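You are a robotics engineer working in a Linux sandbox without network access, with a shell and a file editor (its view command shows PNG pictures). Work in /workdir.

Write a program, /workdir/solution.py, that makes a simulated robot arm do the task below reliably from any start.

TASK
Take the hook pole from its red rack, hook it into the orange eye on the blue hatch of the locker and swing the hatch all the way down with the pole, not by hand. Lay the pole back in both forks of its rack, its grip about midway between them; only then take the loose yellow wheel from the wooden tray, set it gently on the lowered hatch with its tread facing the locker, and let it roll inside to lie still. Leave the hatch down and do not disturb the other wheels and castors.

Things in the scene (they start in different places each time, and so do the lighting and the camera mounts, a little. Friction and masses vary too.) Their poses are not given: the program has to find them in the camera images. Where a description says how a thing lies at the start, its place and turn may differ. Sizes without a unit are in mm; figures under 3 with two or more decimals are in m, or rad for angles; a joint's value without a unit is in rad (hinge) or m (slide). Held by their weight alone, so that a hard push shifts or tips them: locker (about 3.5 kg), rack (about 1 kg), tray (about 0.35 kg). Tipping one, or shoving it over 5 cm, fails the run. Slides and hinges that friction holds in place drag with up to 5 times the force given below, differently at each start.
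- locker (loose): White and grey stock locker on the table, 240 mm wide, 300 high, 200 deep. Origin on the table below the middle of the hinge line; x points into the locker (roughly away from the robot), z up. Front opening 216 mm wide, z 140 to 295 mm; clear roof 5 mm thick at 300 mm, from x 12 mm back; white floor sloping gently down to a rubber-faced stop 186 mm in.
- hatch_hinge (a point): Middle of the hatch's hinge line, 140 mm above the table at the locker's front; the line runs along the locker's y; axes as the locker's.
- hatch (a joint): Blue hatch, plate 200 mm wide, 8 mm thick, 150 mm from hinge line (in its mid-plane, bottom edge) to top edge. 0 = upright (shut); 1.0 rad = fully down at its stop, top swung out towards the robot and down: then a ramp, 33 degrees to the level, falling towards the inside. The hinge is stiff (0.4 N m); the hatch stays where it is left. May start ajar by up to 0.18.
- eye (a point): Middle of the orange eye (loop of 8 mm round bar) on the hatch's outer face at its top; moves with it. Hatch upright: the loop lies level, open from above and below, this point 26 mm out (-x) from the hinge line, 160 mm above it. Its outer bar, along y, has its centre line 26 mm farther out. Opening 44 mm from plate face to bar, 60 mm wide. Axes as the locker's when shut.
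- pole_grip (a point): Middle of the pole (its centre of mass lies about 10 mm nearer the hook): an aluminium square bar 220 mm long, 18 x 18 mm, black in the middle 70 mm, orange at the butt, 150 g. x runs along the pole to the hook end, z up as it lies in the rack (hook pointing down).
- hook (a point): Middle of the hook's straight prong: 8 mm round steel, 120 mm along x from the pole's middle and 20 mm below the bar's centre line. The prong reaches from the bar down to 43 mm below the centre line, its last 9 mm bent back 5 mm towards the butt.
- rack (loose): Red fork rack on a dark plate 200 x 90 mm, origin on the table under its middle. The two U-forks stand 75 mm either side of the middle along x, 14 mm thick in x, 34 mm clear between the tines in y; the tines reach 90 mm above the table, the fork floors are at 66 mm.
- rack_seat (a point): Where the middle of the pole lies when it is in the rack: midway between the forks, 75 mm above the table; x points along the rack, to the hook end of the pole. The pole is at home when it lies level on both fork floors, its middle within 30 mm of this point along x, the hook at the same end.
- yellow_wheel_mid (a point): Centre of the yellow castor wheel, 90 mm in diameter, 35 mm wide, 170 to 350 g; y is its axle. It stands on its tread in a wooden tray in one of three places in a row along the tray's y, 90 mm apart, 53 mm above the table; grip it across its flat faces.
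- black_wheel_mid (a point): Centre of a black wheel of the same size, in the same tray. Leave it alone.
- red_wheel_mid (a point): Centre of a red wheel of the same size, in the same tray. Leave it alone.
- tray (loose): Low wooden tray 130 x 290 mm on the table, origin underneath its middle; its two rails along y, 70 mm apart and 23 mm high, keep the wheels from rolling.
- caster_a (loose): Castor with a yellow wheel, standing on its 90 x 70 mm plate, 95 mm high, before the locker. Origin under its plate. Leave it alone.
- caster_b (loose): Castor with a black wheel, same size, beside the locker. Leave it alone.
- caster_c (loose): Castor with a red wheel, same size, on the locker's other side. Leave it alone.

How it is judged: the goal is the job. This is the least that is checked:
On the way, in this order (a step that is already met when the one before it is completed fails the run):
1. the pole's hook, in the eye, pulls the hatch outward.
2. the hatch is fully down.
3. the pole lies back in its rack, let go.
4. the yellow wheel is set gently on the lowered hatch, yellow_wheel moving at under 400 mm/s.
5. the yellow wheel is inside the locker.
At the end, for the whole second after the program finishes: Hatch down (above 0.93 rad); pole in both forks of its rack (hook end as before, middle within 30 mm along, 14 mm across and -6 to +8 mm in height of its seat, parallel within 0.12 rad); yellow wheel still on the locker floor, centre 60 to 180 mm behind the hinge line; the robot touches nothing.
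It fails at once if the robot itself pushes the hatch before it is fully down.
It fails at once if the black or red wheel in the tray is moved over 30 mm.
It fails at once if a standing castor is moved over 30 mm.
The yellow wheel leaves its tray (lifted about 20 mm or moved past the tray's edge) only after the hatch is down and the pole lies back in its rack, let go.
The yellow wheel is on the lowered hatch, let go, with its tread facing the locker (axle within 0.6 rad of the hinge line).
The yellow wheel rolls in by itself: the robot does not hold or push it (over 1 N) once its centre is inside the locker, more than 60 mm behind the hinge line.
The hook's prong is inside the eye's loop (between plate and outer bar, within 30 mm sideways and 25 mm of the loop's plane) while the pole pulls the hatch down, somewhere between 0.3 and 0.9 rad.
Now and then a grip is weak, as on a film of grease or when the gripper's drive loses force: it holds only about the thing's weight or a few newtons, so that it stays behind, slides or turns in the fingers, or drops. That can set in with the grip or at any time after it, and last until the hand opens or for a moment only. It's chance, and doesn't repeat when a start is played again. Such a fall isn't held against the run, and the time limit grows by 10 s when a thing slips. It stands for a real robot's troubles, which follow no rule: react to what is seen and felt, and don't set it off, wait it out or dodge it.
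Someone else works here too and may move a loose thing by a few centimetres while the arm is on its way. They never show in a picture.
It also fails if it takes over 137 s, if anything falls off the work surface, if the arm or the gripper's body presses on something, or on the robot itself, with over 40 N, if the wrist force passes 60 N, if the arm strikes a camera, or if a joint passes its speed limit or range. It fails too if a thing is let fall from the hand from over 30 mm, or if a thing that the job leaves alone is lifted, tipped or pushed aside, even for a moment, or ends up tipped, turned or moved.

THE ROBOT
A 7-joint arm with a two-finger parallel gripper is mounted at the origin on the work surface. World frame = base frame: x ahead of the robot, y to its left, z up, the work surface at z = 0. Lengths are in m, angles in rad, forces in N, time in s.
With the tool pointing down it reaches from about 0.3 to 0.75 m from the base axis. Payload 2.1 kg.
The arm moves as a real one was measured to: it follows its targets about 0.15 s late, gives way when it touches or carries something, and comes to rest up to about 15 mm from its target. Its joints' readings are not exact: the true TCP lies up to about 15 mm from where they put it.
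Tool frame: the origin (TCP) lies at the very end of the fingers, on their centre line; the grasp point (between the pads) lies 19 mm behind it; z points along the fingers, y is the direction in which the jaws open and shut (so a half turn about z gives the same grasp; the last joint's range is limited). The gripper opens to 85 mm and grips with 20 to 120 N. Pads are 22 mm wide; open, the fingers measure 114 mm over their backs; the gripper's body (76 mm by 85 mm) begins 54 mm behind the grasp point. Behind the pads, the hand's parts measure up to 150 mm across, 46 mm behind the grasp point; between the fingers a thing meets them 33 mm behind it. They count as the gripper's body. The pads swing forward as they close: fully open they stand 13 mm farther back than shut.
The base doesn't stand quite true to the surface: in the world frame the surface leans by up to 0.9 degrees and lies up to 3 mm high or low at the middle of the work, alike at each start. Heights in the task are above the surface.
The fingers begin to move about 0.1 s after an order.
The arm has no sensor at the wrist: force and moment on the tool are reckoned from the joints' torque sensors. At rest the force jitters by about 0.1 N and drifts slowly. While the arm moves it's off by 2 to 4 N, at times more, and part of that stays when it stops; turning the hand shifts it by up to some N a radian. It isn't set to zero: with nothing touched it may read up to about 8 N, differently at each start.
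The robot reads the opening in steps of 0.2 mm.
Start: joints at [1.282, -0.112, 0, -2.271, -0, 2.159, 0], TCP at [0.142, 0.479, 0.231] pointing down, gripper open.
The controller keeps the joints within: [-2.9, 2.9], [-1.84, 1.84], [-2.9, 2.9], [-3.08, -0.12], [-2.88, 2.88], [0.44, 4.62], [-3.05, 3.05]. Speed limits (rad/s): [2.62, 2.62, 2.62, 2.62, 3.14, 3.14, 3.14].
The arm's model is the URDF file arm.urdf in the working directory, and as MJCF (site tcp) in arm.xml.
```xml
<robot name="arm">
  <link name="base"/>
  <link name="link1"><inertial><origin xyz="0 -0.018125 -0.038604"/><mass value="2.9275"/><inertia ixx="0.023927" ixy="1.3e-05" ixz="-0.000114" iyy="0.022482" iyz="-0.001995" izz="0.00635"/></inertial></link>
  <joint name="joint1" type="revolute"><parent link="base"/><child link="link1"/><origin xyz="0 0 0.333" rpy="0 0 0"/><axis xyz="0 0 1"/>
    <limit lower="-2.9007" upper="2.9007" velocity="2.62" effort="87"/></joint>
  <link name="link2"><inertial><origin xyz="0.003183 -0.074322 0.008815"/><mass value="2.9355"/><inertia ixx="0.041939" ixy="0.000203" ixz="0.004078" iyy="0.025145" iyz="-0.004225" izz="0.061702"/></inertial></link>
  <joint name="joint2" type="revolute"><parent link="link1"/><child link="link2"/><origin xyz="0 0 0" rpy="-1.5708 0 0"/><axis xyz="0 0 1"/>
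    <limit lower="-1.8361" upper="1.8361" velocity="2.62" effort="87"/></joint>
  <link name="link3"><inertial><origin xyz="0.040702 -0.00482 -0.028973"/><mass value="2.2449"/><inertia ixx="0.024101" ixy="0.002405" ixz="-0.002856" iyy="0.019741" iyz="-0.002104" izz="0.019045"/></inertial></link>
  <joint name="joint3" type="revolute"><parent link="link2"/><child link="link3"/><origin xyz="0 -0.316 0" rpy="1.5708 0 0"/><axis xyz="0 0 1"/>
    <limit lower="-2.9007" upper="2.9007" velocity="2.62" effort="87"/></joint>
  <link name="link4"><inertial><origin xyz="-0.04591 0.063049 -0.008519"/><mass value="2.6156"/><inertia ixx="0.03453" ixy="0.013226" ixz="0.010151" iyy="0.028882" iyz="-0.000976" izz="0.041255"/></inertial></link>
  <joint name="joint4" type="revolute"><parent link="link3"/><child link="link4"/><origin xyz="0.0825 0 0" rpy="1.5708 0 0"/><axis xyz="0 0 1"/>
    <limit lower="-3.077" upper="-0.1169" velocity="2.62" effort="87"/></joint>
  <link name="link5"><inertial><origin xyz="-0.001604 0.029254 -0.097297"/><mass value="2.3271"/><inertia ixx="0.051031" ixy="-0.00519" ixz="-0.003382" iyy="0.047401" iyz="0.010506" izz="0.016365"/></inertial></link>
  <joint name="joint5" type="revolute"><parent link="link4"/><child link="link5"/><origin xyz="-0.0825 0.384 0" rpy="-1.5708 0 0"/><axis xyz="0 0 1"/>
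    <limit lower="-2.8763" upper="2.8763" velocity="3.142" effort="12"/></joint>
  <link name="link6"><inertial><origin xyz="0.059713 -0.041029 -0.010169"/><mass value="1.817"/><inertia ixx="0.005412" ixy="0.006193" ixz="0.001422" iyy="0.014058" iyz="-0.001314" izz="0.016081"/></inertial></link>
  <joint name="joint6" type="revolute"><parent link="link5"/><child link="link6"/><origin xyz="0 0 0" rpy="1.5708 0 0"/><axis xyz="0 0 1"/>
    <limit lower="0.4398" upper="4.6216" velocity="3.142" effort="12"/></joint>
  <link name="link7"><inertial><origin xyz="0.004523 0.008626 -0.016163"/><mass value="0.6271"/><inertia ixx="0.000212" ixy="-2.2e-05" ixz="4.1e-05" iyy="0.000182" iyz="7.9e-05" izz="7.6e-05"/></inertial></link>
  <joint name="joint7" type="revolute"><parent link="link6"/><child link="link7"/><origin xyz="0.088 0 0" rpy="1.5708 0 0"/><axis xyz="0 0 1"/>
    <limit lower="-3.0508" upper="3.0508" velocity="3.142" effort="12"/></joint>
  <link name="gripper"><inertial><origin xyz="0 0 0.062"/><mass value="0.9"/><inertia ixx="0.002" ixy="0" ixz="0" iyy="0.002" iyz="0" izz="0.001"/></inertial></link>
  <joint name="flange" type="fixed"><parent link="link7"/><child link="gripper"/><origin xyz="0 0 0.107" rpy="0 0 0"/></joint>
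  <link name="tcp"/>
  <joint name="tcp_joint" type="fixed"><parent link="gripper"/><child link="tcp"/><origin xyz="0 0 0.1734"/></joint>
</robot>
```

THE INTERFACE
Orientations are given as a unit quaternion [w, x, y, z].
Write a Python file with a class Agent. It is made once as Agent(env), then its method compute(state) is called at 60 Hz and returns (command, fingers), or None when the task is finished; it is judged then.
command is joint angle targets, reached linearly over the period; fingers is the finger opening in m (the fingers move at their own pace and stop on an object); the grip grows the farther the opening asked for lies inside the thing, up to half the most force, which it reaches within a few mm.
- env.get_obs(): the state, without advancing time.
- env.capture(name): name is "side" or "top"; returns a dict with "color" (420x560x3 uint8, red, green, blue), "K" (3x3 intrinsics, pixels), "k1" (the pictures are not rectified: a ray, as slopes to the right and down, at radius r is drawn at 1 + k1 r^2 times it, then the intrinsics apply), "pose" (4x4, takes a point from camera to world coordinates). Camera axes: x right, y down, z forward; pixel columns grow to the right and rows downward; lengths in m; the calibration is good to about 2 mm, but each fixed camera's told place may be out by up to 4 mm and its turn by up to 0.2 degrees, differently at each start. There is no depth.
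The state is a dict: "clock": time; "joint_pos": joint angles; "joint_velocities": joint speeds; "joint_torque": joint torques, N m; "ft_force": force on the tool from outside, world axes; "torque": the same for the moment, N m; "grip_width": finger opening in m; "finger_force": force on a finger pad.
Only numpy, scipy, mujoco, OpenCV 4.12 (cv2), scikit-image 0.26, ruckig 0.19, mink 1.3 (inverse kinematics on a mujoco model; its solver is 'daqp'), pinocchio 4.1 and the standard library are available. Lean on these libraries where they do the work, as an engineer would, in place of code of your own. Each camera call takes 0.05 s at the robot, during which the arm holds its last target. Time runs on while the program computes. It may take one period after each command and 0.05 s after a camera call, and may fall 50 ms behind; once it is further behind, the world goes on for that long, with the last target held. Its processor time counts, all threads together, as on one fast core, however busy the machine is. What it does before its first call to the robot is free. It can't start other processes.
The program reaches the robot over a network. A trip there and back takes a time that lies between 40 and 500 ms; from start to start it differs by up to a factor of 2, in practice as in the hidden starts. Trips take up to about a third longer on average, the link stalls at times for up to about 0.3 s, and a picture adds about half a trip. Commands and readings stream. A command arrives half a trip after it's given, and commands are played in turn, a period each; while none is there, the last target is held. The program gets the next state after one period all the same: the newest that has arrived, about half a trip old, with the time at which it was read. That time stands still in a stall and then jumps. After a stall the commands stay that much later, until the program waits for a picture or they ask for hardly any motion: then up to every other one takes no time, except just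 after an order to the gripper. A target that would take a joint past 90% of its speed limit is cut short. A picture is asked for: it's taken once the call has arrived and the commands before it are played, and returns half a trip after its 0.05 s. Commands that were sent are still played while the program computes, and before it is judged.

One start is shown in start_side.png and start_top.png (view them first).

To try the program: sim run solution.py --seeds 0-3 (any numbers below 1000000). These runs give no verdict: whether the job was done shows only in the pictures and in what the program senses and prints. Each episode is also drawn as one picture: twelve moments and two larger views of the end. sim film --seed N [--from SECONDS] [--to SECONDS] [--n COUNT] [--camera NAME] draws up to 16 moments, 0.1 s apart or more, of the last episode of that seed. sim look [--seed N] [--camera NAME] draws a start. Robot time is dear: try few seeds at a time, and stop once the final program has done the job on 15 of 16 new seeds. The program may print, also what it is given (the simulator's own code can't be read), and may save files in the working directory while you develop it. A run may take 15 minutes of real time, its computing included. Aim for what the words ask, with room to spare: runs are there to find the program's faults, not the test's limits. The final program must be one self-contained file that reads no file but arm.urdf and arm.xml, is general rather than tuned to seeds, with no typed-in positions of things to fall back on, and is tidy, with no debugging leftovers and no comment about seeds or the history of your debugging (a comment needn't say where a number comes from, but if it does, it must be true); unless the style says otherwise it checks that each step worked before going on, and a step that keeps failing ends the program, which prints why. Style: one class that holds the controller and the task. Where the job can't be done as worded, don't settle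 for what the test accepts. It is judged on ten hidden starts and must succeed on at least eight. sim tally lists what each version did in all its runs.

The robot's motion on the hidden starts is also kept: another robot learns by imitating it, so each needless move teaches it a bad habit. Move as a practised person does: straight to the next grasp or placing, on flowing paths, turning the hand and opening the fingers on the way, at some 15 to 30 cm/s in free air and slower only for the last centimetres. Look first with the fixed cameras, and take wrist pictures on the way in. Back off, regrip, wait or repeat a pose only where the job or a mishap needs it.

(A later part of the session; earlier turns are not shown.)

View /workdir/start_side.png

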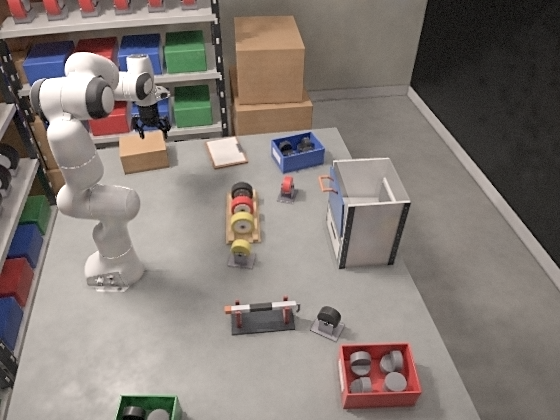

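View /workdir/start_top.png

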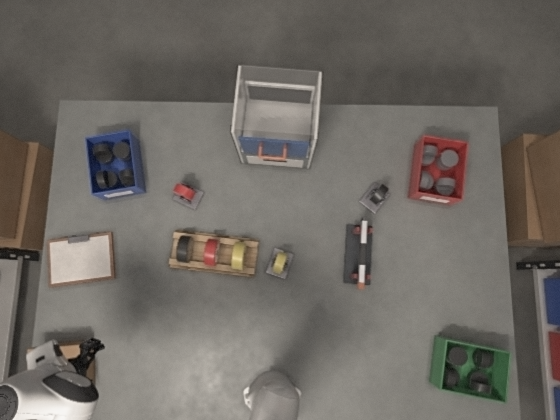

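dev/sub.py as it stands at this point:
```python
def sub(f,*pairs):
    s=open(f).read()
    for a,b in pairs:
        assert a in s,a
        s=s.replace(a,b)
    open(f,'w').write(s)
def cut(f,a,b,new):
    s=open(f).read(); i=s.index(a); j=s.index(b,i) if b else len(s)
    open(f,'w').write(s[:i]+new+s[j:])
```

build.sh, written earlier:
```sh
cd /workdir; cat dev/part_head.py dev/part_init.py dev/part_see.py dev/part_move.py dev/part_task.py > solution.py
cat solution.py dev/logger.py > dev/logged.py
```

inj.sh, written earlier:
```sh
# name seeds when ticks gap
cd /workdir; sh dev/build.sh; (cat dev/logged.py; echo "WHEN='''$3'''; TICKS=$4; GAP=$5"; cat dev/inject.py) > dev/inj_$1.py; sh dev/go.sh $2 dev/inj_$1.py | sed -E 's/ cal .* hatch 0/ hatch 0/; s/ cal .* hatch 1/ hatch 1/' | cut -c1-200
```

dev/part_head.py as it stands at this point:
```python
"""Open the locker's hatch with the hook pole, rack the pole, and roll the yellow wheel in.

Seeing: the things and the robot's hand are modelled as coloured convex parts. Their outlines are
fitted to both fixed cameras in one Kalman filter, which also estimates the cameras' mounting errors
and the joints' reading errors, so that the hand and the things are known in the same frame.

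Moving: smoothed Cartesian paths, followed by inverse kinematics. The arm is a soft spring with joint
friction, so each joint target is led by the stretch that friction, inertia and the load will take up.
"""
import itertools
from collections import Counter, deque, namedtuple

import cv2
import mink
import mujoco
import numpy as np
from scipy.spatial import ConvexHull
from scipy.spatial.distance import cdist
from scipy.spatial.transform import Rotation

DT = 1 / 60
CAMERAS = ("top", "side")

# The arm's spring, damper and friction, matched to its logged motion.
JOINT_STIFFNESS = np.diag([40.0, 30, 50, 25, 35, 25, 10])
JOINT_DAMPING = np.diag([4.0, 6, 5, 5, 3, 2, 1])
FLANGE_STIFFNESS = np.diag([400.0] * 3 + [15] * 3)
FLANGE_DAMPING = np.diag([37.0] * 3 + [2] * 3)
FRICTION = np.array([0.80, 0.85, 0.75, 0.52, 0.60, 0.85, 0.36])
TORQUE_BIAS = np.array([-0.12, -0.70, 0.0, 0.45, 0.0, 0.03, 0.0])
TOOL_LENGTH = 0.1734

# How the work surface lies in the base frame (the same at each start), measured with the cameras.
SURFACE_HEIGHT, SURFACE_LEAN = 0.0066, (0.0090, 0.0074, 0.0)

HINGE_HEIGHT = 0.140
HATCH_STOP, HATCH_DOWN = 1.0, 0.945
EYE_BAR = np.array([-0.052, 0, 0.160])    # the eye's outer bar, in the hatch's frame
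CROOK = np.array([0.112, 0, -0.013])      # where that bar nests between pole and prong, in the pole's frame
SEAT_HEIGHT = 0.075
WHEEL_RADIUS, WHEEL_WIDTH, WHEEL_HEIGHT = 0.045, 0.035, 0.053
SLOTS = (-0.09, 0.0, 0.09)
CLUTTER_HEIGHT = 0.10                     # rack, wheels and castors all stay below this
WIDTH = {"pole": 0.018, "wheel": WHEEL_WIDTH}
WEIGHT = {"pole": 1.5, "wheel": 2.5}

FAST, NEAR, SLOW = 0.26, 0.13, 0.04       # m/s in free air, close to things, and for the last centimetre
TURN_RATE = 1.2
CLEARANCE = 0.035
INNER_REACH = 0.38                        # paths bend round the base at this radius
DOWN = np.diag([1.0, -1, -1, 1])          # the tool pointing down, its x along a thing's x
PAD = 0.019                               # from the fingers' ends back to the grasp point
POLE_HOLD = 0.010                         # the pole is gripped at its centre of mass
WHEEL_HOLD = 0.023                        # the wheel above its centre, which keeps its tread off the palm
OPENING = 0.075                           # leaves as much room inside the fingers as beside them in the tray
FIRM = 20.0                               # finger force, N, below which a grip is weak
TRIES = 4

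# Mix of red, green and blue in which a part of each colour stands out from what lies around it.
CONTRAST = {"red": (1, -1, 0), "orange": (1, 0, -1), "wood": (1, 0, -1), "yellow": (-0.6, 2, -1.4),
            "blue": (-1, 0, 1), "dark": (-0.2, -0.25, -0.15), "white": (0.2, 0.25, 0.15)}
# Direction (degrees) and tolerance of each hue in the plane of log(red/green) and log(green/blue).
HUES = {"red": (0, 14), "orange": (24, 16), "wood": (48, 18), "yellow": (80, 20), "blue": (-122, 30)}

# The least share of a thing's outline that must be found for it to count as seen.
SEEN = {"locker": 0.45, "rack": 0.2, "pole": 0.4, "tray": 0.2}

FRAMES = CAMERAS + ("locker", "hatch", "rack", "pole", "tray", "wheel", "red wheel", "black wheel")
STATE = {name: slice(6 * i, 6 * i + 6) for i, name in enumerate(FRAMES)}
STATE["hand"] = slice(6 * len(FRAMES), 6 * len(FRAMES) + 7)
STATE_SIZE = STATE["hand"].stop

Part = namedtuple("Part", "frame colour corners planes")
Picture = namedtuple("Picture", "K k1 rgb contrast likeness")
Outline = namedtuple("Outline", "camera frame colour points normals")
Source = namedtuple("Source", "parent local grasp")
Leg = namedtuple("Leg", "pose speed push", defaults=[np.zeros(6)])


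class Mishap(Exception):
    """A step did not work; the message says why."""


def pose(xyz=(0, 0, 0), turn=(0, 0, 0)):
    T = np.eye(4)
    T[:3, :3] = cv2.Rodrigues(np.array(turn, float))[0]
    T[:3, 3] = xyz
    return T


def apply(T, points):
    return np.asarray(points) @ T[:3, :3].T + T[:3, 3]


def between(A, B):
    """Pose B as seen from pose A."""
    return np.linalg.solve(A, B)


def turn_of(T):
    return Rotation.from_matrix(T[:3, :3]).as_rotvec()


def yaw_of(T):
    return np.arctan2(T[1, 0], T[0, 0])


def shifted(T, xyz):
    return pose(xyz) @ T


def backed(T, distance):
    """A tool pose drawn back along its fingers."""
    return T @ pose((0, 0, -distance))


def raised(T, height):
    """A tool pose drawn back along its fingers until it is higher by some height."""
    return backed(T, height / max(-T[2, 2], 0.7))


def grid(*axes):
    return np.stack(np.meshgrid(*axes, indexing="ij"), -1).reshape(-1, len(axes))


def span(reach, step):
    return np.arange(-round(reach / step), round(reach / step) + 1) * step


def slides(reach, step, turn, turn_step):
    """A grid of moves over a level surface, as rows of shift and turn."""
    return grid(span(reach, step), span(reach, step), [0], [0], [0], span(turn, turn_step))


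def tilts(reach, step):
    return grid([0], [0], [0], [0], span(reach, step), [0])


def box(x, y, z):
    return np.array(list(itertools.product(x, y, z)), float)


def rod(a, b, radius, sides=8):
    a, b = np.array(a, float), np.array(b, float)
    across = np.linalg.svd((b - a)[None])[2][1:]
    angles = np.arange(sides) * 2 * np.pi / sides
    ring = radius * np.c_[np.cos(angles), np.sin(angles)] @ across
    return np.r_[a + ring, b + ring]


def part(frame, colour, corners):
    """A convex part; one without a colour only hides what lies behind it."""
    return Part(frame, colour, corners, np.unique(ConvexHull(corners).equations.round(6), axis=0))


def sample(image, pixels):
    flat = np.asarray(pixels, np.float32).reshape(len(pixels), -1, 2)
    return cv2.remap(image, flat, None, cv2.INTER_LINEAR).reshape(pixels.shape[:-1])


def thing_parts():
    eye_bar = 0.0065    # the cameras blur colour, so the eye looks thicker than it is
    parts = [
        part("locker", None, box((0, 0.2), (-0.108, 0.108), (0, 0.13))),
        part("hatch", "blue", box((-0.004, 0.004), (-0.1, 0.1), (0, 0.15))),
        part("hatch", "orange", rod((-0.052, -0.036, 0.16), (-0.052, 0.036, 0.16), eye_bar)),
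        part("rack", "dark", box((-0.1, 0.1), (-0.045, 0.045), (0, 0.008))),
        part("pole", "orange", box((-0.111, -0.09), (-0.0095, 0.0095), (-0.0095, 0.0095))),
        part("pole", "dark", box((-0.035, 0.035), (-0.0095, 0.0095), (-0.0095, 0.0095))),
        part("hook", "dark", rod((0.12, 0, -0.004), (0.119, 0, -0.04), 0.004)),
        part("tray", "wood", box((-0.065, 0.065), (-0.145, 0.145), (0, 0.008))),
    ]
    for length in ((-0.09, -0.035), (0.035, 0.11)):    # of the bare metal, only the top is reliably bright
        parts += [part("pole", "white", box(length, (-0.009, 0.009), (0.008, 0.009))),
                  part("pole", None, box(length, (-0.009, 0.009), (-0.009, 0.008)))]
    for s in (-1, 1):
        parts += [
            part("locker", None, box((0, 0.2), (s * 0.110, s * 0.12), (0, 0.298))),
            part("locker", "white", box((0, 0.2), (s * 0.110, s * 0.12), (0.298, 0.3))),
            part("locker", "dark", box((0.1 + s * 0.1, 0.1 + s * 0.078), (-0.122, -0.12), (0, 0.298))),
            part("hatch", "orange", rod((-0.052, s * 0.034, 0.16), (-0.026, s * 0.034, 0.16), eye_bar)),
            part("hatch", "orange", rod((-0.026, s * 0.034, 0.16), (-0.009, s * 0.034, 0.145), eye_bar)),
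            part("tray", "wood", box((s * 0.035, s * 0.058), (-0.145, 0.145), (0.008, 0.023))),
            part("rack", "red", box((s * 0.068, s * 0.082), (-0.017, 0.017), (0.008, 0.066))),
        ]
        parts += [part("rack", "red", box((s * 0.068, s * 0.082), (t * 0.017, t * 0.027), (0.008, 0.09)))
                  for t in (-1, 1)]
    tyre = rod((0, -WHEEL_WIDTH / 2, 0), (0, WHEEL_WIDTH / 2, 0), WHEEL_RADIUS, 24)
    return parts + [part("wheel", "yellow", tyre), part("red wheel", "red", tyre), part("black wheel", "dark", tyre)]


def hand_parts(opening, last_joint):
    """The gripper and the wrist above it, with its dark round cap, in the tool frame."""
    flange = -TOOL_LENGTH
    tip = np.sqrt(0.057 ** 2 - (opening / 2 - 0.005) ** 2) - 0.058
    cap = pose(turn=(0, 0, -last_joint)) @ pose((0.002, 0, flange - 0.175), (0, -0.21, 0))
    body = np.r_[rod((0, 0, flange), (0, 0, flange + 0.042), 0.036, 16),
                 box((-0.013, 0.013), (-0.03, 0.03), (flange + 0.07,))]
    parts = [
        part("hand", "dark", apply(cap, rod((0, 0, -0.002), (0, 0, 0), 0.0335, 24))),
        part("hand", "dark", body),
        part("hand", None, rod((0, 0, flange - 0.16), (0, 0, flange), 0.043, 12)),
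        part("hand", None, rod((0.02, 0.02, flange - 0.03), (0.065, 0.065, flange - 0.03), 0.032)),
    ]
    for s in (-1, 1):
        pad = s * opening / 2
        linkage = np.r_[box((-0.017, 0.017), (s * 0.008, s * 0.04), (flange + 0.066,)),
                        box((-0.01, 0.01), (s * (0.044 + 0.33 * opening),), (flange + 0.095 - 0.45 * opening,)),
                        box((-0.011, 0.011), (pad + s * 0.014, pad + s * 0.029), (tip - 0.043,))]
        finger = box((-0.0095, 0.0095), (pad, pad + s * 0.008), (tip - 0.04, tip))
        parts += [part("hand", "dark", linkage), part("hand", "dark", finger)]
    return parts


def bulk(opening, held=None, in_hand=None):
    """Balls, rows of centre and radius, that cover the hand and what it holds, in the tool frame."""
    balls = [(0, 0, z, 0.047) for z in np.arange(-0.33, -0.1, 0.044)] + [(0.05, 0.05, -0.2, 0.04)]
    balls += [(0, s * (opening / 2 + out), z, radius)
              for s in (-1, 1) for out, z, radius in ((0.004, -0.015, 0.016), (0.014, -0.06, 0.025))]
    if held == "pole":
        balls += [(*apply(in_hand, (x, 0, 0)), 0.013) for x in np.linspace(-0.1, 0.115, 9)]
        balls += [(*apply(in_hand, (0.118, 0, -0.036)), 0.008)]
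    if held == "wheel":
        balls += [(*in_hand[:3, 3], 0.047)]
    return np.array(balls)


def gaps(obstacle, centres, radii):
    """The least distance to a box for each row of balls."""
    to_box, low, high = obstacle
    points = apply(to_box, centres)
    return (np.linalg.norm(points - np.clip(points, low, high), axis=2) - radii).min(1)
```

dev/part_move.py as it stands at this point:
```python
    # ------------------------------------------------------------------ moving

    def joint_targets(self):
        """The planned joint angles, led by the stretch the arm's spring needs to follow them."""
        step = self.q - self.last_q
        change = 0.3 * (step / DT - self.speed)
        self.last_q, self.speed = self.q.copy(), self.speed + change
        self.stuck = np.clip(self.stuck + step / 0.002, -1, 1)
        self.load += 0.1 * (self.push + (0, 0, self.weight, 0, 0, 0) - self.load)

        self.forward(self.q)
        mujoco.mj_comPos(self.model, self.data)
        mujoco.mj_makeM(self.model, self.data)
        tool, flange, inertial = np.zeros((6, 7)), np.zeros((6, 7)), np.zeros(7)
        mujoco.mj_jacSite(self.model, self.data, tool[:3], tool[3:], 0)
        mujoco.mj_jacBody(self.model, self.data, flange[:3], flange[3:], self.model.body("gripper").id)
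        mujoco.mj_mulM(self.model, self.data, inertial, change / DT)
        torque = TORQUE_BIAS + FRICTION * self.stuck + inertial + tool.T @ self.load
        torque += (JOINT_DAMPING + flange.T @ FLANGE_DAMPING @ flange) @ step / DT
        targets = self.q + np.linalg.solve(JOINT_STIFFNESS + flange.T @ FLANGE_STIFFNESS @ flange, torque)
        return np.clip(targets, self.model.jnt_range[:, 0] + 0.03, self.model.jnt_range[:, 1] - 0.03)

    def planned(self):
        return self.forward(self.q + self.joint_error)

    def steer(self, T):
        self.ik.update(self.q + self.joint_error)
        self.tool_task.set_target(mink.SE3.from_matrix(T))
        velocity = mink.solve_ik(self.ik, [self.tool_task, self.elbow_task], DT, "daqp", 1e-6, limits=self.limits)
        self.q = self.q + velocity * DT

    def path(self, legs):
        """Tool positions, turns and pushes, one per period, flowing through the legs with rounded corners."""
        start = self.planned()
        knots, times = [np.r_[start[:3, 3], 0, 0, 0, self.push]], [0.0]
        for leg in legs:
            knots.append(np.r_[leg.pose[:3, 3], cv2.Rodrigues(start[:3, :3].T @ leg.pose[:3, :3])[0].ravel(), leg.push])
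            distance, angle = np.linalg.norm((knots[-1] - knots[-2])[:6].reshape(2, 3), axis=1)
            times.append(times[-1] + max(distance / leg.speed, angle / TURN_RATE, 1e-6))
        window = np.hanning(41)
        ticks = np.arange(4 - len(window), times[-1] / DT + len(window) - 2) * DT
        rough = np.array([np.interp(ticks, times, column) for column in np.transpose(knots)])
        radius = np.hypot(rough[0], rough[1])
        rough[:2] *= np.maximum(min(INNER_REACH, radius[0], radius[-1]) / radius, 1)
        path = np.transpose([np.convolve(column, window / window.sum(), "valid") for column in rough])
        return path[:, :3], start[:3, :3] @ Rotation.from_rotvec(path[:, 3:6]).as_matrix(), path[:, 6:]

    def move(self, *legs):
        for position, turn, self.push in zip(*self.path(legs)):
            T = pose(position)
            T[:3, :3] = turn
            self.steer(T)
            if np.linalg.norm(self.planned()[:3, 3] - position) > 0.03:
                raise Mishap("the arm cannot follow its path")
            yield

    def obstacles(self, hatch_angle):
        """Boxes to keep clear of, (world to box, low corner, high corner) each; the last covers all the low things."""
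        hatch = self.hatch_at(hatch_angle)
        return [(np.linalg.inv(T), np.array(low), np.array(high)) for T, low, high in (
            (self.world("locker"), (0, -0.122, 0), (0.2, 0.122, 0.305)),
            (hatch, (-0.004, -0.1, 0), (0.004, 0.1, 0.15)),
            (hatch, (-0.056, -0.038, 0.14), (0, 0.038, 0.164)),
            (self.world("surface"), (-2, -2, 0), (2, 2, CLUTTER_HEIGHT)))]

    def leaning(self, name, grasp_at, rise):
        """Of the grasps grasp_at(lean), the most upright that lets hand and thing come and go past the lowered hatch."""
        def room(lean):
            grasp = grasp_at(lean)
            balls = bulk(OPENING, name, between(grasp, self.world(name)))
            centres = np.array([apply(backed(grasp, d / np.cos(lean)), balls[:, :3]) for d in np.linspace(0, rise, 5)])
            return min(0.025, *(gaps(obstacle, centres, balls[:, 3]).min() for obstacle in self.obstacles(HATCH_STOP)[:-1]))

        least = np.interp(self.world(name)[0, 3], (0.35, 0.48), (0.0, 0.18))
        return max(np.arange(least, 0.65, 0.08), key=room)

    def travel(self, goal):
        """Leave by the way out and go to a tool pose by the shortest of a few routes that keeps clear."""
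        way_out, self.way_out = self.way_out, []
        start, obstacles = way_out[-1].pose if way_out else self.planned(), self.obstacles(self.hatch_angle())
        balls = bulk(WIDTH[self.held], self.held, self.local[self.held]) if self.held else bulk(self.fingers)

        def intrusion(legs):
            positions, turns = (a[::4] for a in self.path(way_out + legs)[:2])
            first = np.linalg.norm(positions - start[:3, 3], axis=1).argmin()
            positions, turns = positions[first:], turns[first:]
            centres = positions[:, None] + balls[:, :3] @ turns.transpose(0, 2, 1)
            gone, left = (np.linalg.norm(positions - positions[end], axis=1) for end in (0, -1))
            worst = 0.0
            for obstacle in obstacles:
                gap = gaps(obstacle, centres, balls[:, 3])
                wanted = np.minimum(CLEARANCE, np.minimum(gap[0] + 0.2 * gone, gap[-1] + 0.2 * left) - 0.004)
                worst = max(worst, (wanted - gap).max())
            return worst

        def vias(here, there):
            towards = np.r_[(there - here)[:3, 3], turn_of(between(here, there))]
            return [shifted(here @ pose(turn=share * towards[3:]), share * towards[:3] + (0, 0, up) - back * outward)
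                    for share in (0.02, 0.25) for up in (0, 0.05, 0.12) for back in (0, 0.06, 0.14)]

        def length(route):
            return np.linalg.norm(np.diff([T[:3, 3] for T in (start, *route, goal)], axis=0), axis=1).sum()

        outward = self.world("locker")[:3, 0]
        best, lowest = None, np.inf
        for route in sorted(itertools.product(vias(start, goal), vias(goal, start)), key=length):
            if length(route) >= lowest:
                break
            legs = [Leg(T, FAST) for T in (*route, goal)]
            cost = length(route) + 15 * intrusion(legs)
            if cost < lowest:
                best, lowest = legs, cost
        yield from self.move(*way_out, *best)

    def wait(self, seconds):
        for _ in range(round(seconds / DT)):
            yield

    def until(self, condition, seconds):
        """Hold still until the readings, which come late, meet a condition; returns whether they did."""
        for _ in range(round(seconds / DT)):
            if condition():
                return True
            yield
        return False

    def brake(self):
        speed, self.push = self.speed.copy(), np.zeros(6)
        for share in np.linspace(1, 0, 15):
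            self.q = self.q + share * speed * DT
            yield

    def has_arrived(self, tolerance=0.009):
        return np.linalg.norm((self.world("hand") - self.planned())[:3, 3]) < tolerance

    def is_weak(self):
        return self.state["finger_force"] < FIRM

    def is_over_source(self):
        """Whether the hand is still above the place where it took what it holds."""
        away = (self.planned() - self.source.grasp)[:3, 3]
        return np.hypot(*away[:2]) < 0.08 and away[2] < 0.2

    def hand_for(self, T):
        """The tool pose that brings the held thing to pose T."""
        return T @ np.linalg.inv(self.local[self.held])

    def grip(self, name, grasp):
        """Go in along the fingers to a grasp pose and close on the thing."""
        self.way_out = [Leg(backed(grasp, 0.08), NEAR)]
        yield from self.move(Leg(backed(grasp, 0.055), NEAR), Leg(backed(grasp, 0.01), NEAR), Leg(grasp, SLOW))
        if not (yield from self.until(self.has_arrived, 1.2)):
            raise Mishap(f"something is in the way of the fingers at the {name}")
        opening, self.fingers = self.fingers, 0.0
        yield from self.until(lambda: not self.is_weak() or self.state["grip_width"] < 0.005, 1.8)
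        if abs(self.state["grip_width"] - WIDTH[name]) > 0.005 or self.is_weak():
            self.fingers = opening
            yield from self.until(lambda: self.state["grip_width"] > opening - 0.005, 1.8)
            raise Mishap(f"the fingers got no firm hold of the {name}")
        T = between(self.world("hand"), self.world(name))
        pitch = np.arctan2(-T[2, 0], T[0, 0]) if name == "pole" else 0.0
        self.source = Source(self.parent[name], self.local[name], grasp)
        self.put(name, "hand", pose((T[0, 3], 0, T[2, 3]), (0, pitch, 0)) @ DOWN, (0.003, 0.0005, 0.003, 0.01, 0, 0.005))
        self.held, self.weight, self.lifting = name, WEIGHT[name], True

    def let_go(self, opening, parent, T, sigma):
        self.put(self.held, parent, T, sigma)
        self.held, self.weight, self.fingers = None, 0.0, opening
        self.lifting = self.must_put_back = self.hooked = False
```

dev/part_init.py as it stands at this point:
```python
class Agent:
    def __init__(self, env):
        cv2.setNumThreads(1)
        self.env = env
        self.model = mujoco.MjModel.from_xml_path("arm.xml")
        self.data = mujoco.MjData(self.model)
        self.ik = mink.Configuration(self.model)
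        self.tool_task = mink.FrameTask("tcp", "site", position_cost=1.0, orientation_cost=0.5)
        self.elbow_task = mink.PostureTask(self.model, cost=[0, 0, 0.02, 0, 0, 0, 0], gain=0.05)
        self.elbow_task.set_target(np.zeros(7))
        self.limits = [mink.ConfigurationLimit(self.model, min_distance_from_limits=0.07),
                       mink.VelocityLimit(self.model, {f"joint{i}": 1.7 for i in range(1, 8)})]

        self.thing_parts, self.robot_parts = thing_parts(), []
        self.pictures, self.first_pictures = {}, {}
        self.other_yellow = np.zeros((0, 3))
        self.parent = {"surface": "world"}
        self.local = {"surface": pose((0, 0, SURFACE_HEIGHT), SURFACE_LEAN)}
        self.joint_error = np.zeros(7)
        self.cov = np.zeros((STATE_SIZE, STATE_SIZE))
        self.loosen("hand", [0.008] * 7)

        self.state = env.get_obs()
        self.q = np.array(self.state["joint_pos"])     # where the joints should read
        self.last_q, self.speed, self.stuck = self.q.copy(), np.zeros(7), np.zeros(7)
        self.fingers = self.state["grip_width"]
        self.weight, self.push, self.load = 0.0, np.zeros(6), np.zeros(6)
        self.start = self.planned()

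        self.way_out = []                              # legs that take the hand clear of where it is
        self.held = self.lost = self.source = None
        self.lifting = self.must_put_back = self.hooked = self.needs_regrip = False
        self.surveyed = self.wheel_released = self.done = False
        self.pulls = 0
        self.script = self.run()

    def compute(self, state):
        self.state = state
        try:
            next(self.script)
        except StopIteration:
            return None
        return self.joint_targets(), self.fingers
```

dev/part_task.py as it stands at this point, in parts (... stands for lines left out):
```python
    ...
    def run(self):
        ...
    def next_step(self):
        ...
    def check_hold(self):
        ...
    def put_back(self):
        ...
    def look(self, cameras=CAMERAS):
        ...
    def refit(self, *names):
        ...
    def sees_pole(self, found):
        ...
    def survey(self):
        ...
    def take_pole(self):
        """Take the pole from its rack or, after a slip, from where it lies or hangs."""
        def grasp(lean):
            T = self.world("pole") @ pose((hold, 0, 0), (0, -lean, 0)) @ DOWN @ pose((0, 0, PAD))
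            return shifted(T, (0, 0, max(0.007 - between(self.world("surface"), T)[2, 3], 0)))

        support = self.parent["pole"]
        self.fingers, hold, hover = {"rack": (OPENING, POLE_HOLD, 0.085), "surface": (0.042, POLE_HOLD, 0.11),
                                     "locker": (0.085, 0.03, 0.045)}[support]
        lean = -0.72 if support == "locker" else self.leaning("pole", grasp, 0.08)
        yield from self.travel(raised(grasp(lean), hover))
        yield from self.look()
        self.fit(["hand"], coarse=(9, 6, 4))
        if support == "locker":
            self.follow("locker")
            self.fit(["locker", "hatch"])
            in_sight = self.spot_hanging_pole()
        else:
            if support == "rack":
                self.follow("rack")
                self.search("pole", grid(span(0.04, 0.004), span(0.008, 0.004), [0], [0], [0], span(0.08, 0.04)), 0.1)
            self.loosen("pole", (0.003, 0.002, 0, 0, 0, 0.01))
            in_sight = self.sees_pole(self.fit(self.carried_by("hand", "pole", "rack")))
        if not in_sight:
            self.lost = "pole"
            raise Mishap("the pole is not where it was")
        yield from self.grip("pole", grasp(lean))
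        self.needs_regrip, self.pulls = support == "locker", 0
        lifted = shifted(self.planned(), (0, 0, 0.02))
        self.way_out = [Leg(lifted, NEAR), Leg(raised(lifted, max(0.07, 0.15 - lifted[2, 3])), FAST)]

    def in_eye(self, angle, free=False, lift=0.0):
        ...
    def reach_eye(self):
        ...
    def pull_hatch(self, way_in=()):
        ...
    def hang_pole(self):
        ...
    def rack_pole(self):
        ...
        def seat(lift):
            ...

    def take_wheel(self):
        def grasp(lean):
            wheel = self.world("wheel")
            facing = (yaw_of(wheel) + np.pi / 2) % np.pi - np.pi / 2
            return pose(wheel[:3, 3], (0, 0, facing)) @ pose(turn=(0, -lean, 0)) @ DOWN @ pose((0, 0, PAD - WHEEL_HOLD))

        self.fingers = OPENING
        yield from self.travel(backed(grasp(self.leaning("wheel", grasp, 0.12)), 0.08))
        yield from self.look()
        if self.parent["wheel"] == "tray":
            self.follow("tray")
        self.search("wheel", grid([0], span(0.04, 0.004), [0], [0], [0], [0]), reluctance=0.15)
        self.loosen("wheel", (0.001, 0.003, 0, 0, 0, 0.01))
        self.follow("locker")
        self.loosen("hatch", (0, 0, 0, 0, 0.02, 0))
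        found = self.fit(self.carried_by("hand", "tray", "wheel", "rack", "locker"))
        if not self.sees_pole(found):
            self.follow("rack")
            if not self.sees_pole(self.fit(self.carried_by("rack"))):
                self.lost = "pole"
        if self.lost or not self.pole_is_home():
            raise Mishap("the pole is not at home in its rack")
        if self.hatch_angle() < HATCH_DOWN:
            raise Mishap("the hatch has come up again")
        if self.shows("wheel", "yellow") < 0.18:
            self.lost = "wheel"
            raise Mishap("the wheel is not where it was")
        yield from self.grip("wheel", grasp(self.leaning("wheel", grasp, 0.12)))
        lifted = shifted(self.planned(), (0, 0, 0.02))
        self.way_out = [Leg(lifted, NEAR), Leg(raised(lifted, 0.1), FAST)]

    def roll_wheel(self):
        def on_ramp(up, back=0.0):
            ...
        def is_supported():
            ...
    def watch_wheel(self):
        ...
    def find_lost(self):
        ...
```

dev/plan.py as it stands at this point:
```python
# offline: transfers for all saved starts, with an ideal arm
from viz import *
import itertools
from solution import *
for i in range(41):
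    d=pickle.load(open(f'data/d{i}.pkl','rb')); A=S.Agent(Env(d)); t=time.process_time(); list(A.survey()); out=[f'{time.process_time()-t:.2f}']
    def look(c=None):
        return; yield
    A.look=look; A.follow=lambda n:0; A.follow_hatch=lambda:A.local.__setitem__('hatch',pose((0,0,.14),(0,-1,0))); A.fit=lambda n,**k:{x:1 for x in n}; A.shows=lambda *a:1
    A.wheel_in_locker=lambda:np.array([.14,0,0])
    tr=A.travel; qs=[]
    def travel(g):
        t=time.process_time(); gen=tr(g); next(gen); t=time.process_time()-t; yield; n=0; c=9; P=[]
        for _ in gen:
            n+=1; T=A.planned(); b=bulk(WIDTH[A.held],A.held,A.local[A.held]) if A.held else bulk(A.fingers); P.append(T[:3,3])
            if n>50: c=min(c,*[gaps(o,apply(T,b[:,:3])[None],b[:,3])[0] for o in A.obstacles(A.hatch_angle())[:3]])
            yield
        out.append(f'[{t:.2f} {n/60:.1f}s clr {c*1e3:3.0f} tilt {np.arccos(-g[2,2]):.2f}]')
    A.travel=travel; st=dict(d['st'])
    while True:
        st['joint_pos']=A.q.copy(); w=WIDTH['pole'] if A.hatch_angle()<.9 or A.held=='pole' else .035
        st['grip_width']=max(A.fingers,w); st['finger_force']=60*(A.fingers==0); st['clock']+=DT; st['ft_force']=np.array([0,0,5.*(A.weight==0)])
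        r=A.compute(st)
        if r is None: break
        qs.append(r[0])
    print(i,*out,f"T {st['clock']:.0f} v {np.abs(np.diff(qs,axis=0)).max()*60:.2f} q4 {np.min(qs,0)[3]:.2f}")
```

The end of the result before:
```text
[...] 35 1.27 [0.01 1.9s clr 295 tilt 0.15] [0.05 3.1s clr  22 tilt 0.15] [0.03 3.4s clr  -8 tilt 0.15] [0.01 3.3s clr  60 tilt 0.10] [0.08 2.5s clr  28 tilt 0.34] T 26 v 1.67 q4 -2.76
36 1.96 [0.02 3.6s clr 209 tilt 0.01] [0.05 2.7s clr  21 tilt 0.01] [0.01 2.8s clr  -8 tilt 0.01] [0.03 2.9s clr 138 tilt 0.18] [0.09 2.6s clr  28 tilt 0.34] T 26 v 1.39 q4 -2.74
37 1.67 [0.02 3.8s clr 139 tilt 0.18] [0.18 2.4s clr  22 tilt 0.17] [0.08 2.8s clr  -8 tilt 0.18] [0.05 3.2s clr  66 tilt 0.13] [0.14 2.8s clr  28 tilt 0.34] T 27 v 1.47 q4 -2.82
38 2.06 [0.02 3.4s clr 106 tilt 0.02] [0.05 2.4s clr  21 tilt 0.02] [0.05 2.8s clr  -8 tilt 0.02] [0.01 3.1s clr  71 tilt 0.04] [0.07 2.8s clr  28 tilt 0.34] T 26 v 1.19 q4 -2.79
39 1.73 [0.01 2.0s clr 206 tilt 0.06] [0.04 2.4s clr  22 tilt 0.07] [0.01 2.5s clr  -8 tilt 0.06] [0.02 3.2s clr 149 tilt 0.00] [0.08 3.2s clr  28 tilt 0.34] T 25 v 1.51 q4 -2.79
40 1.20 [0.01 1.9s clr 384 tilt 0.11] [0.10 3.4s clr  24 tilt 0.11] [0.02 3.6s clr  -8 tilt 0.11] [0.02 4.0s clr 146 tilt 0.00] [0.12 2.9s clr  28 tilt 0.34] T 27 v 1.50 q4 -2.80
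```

```bash
cd /workdir; python - <<'E'
import sys; sys.path.insert(0,'/workdir/dev')
from sub import *
S='dev/part_see.py'; T='dev/part_task.py'; H='dev/part_head.py'; M='dev/part_move.py'
sub(H,('CLEARANCE = 0.035\n','CLEARANCE = 0.035\nWRIST_BACK, WRIST_REACH = 0.28, 0.305     # the wrist behind the TCP, and how near the base axis it can come\n'),('TURN_RATE = 1.2\n','TURN_RATE, JOINT_RATE = 1.2, 2.0          # rad/s\n'))
sub(M,('def leaning(self, name, grasp_at, rise):','def leaning(self, name, grasp_at, rise, nearest):'),
('''past the lowered hatch."""''','''past the lowered hatch.

        The hand must still be able to come within a distance nearest of the base axis with that lean."""'''),
('min(0.025, *','min(0.02, *'),
('''        least = np.interp(self.world(name)[0, 3], (0.35, 0.48), (0.0, 0.18))
        return max(np.arange(least, 0.65, 0.08), key=room)''','''        most = np.clip((nearest - WRIST_REACH - 0.015) / WRIST_BACK, 0, 0.55)
        least = np.interp(self.world(name)[0, 3], (0.35, 0.48), (0.0, 0.18))
        return max(np.linspace(min(least, most), most, 6), key=room)'''),
('''            worst = 0.0
            for obstacle in obstacles:
                gap = gaps(obstacle, centres, balls[:, 3])
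''','''            wrist = np.hypot(*(positions - WRIST_BACK * turns[:, :, 2]).T[:2]) - WRIST_REACH
            worst = 0.0
            for gap in [wrist] + [gaps(obstacle, centres, balls[:, 3]) for obstacle in obstacles]:
'''),
('change / DT)\n','np.clip(change / DT, -5, 5))\n'),
('''        return np.clip(targets, self.model''','''        self.targets += np.clip(targets - self.targets, -JOINT_RATE * DT, JOINT_RATE * DT)
        return np.clip(self.targets, self.model'''))
sub('dev/part_init.py',('self.last_q, self.speed, self.stuck = self.q.copy(), np.zeros(7), np.zeros(7)','self.last_q, self.targets = self.q.copy(), self.q.copy()\n        self.speed, self.stuck = np.zeros(7), np.zeros(7)'))
sub(T,('''        lean = -0.72 if support == "locker" else self.leaning("pole", grasp, 0.08)
''','''        end_of_pull = apply(self.hatch_at(HATCH_STOP), EYE_BAR) - (CROOK[0] - hold) * self.world("locker")[:3, 0]
        lean = -0.72 if support == "locker" else self.leaning("pole", grasp, 0.08, np.hypot(*end_of_pull[:2]))
'''),
('''        self.fingers = OPENING
        yield from self.travel(backed(grasp(self.leaning("wheel", grasp, 0.12)), 0.08))''','''        def best_grasp():
            return grasp(self.leaning("wheel", grasp, 0.12, np.hypot(*self.world("wheel")[:2, 3]) - 0.05))

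        self.fingers = OPENING
        yield from self.travel(backed(best_grasp(), 0.08))'''),('grasp(self.leaning("wheel", grasp, 0.12)))','best_grasp())'))
sub('dev/plan.py',("for i in range(41)","for i in map(int,sys.argv[1:])"))
E
sh dev/build.sh; export OMP_NUM_THREADS=1; python dev/plan.py 8 9 14 17 19 21 23 26 27 30 33 34| grep -v Done
sh dev/inj.sh pull 22-23 "self.hooked and self.push.any() and self.planned()[2,3]<0.275" 20 0.012;  sh dev/inj.sh carry 20-20 "self.held=='pole' and np.hypot(*(self.planned()-self.source.grasp)[:2,3])>0.11" 20 0.012
```

```text
8 0.99 [0.01 2.1s clr  95 tilt 0.11] [0.06 2.2s clr  21 tilt 0.12] [0.11 2.9s clr  -8 tilt 0.11] [0.01 3.3s clr  36 tilt 0.14] [0.05 3.2s clr  28 tilt 0.34] T 25 v 1.24 q4 -2.75
9 1.01 [0.39 3.6s clr 137 tilt 0.46] [0.07 2.2s clr  21 tilt 0.47] [0.10 2.5s clr  -8 tilt 0.46] [0.02 3.0s clr  34 tilt 0.06] [0.07 3.1s clr  28 tilt 0.34] T 26 v 2.00 q4 -3.02
14 1.11 [0.01 3.3s clr 146 tilt 0.04] [0.04 2.5s clr  22 tilt 0.04] [0.02 2.6s clr  -8 tilt 0.04] [0.01 2.3s clr  41 tilt 0.16] [0.08 2.3s clr  28 tilt 0.34] T 25 v 1.60 q4 -2.77
17 0.92 [0.01 4.0s clr 161 tilt 0.18] [0.06 2.9s clr  23 tilt 0.17] [0.02 3.1s clr  -8 tilt 0.18] [0.05 2.9s clr  35 tilt 0.40] [0.09 2.3s clr  16 tilt 0.34] T 27 v 1.79 q4 -2.89
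19 0.95 [0.01 3.6s clr 127 tilt 0.08] [0.05 2.6s clr  22 tilt 0.08] [0.02 2.9s clr  -8 tilt 0.08] [0.21 3.3s clr  32 tilt 0.55] [0.12 2.6s clr  28 tilt 0.34] T 27 v 2.00 q4 -2.81
21 0.97 [0.01 1.8s clr 289 tilt 0.01] [0.06 2.8s clr  23 tilt 0.01] [0.01 2.9s clr  -8 tilt 0.01] [0.02 2.6s clr  75 tilt 0.18] [0.07 2.3s clr  28 tilt 0.34] T 24 v 1.42 q4 -2.69
23 0.91 [0.01 2.5s clr 137 tilt 0.17] [0.11 2.6s clr  22 tilt 0.17] [0.06 3.0s clr  -8 tilt 0.17] [0.02 3.1s clr  57 tilt 0.18] [0.05 2.7s clr  28 tilt 0.34] T 26 v 1.56 q4 -2.67
26 0.97 [0.01 3.5s clr 124 tilt 0.17] [0.09 2.7s clr  22 tilt 0.17] [0.06 3.1s clr  -8 tilt 0.17] [0.01 3.1s clr  35 tilt 0.00] [0.06 2.6s clr  28 tilt 0.34] T 27 v 1.61 q4 -2.81
27 0.97 [0.01 2.4s clr 108 tilt 0.17] [0.11 2.2s clr  24 tilt 0.17] [0.09 2.5s clr  -8 tilt 0.17] [0.01 2.4s clr  38 tilt 0.13] [0.05 2.5s clr  28 tilt 0.34] T 24 v 1.66 q4 -2.68
30 0.88 [0.01 4.1s clr 107 tilt 0.12] [0.07 2.5s clr  22 tilt 0.12] [0.03 2.9s clr  -8 tilt 0.12] [0.02 4.2s clr  45 tilt 0.02] [0.05 3.5s clr  28 tilt 0.34] T 29 v 1.42 q4 -2.85
33 1.20 [0.01 2.2s clr  46 tilt 0.05] [0.13 2.8s clr  22 tilt 0.06] [0.06 3.2s clr  -8 tilt 0.05] [0.26 4.2s clr  37 tilt 0.05] [0.05 3.1s clr  28 tilt 0.34] T 27 v 1.71 q4 -2.90
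34 0.92 [0.01 3.5s clr 123 tilt 0.08] [0.06 2.2s clr  22 tilt 0.08] [0.02 2.4s clr  -8 tilt 0.08] [0.01 2.7s clr  44 tilt 0.12] [0.05 2.9s clr  28 tilt 0.34] T 25 v 1.87 q4 -2.79
seed 22: stopped at 38.40 s: the force at the wrist passed 60 N (38.4 s, 1.38 s of it while the program computed)
  peaks (forces smoothed over 0.04 s; joint_speed as a share of its limit): {'wrist_N': 65.3, 'joint_speed': 0.84}
  printed:
    L0 t=1.4 cpu=0.83 hatch 0.085 locker:0.95[718,-56,0,0,0,3] hatch:0.73 rack:0.72[443,-332,0,0,0,-22] pole:0.96[-5,1,75,0,0,0] hook:0.55 tray:0.76[450,326,0,0,0,8] wheel:0.62[0,90,53,0,0,0]
    L1 t=7.9 cpu=0.07 hatch 0.084 hand:0.92
    L2 t=7.9 cpu=0.47 hatch 0.085 rack:0.64[445,-334,0,0,0,-23] pole:0.97[-6,1,75,0,0,0] hook:0.59 hand:0.92
    L3 t=14.8 cpu=0.18 hatch 0.086 locker:0.98[722,-56,0,0,0,3] hatch:0.68 pole:0.82[-7,0,-21,0,-12,0] hook:0.56 hand:0.76
    INJECT 16.3 [0.53, -0.06, 0.27]
    17.6 s, reach_eye: the pole slipped out of the fingers
    L4 t=22.6 cpu=0.78 hatch 0.299 locker:0.97[722,-56,0,0,0,3] hatch:0.78 rack:0.78[446,-332,0,0,0,-22] tray:0.76[453,325,0,0,0,8]
    L5 t=28.0 cpu=0.07 hatch 0.298 hand:0.62
    L6 t=28.0 cpu=0.35 hatch 0.298 locker:0.96[721,-56,0,0,0,3] hatch:0.79
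    31.7 s, rack_pole: the arm cannot follow its path
    32.5 s, rack_pole: the arm cannot follow its path
    L7 t=36.5 cpu=0.39 hatch 0.299 locker:0.95[721,-56,0,0,0,3] hatch:0.78 rack:0.61[447,-329,0,0,0,-20] pole:0.46[-26,0,-7,0,26,0] hook:0.00 hand:0.48
seed 23: stopped at 30.70 s: the arm or the gripper's body pressed on something with over 40 N (gripper body on pole_c0) (30.7 s, 1.32 s of it while the program computed)
  peaks (forces smoothed over 0.04 s; joint_speed as a share of its limit): {'wrist_N': 6.35, 'joint_speed': 0.77}; upsets: ['locker was moved 27 mm at 26.1 s']
  printed:
    L0 t=1.3 cpu=0.95 hatch 0.117 locker:0.96[702,-4,0,0,0,-10] hatch:0.77 rack:0.81[414,-368,0,0,0,11] pole:0.98[-3,0,75,0,0,0] hook:0.77 tray:0.61[416,326,0,0,0,311] wheel:0.57[-1,90,53,0,0,0]
    L1 t=7.8 cpu=0.08 hatch 0.117 hand:0.95
    L2 t=7.8 cpu=0.37 hatch 0.118 rack:0.82[415,-369,0,0,0,10] pole:0.96[-3,0,75,0,0,0] hook:0.77 hand:0.95
    L3 t=14.6 cpu=0.17 hatch 0.121 locker:0.96[705,-4,0,0,0,-10] hatch:0.76 pole:0.81[-11,0,-20,0,-9,0] hook:1.00 hand:0.84
    INJECT 16.1 [0.51, 0.01, 0.27]
    17.3 s, reach_eye: the pole slipped out of the fingers
    L4 t=22.2 cpu=0.60 hatch 0.282 locker:0.96[705,-4,0,0,0,-10] hatch:0.83 rack:0.80[417,-369,0,0,0,10] tray:0.58[420,326,0,0,0,311]
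    L5 t=27.7 cpu=0.06 hatch 0.282 hand:0.58
    L6 t=27.7 cpu=0.38 hatch 0.282 locker:0.94[708,22,0,0,0,-10] hatch:0.79
seed 22 drawn, picture: /workdir/pics/film_65_22.png
seed 23 drawn, picture: /workdir/pics/film_65_23.png
2 run
seed 20: ran (40.23 s, 1.77 s of it while the program computed)
  peaks (forces smoothed over 0.04 s; joint_speed as a share of its limit): {'wrist_N': 15.14, 'joint_speed': 0.83}; upsets: ['locker was moved 26 mm at 24.2 s']
  printed:
    L0 t=1.3 cpu=0.90 hatch 0.085 locker:0.97[686,-40,0,0,0,1] hatch:0.87 rack:0.73[397,-376,0,0,0,10] pole:0.95[-7,0,75,0,0,0] hook:0.59 tray:0.56[391,272,0,0,0,-10] wheel:0.78[0,0,53,0,0,1]
    L1 t=7.5 cpu=0.07 hatch 0.085 hand:0.95
    L2 t=7.5 cpu=0.34 hatch 0.086 rack:0.78[398,-376,0,0,0,9] pole:0.87[-8,0,75,0,0,0] hook:0.68 hand:0.95
    INJECT 11.6 [0.44, -0.27, 0.23]
    12.8 s, reach_eye: the pole slipped out of the fingers
    L3 t=18.0 cpu=0.86 hatch 0.084 locker:0.99[686,-41,0,0,0,1] hatch:0.91 rack:0.70[398,-376,0,0,0,10] tray:0.54[392,271,0,0,0,-10]
    L4 t=18.0 cpu=2.75 hatch 0.084 pole:0.95[435,-162,9,0,2,17]
    L5 t=18.0 cpu=2.83 hatch 0.084 pole:0.94[435,-162,9,0,2,17]
    L6 t=22.9 cpu=0.07 hatch 0.084 hand:0.94
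    L7 t=22.9 cpu=0.25 hatch 0.084 rack:0.86[399,-375,0,0,0,9] pole:0.98[436,-160,8,0,2,17] hook:0.19 hand:0.96
    L8 t=29.8 cpu=0.61 hatch 0.213 locker:0.03[689,-39,0,0,0,0] hatch:0.34 rack:0.58[400,-374,0,0,0,10] pole:0.69[-14,0,-17,0,-8,0] hook:0.04 hand:0.53
    29.8 s, rack_pole: the locker cannot be made out
    L9 t=32.5 cpu=0.57 hatch 0.213 locker:0.03[688,-39,0,0,0,0] hatch:0.33 rack:0.66[399,-374,0,0,0,9] pole:0.69[-9,0,-3,0,-10,0] hook:0.43 hand:0.63
    32.5 s, rack_pole: the locker cannot be made out
    L10 t=35.2 cpu=0.57 hatch 0.211 locker:0.03[688,-39,0,0,0,0] hatch:0.34 rack:0.69[399,-374,0,0,0,9] pole:0.71[-9,0,-3,0,-10,0] hook:0.39 hand:0.57
    35.2 s, rack_pole: the locker cannot be made out
    L11 t=38.0 cpu=0.59 hatch 0.211 locker:0.03[688,-39,0,0,0,0] hatch:0.34 rack:0.68[399,-374,0,0,0,10] pole:0.70[-10,0,-4,1,-10,0] hook:0.54 hand:0.63
    38.0 s, rack_pole: the locker cannot be made out
    Stopping: rack_pole failed 4 times, last because the locker cannot be made out.
seed 20 drawn, picture: /workdir/pics/film_66_20.png
1 run
```

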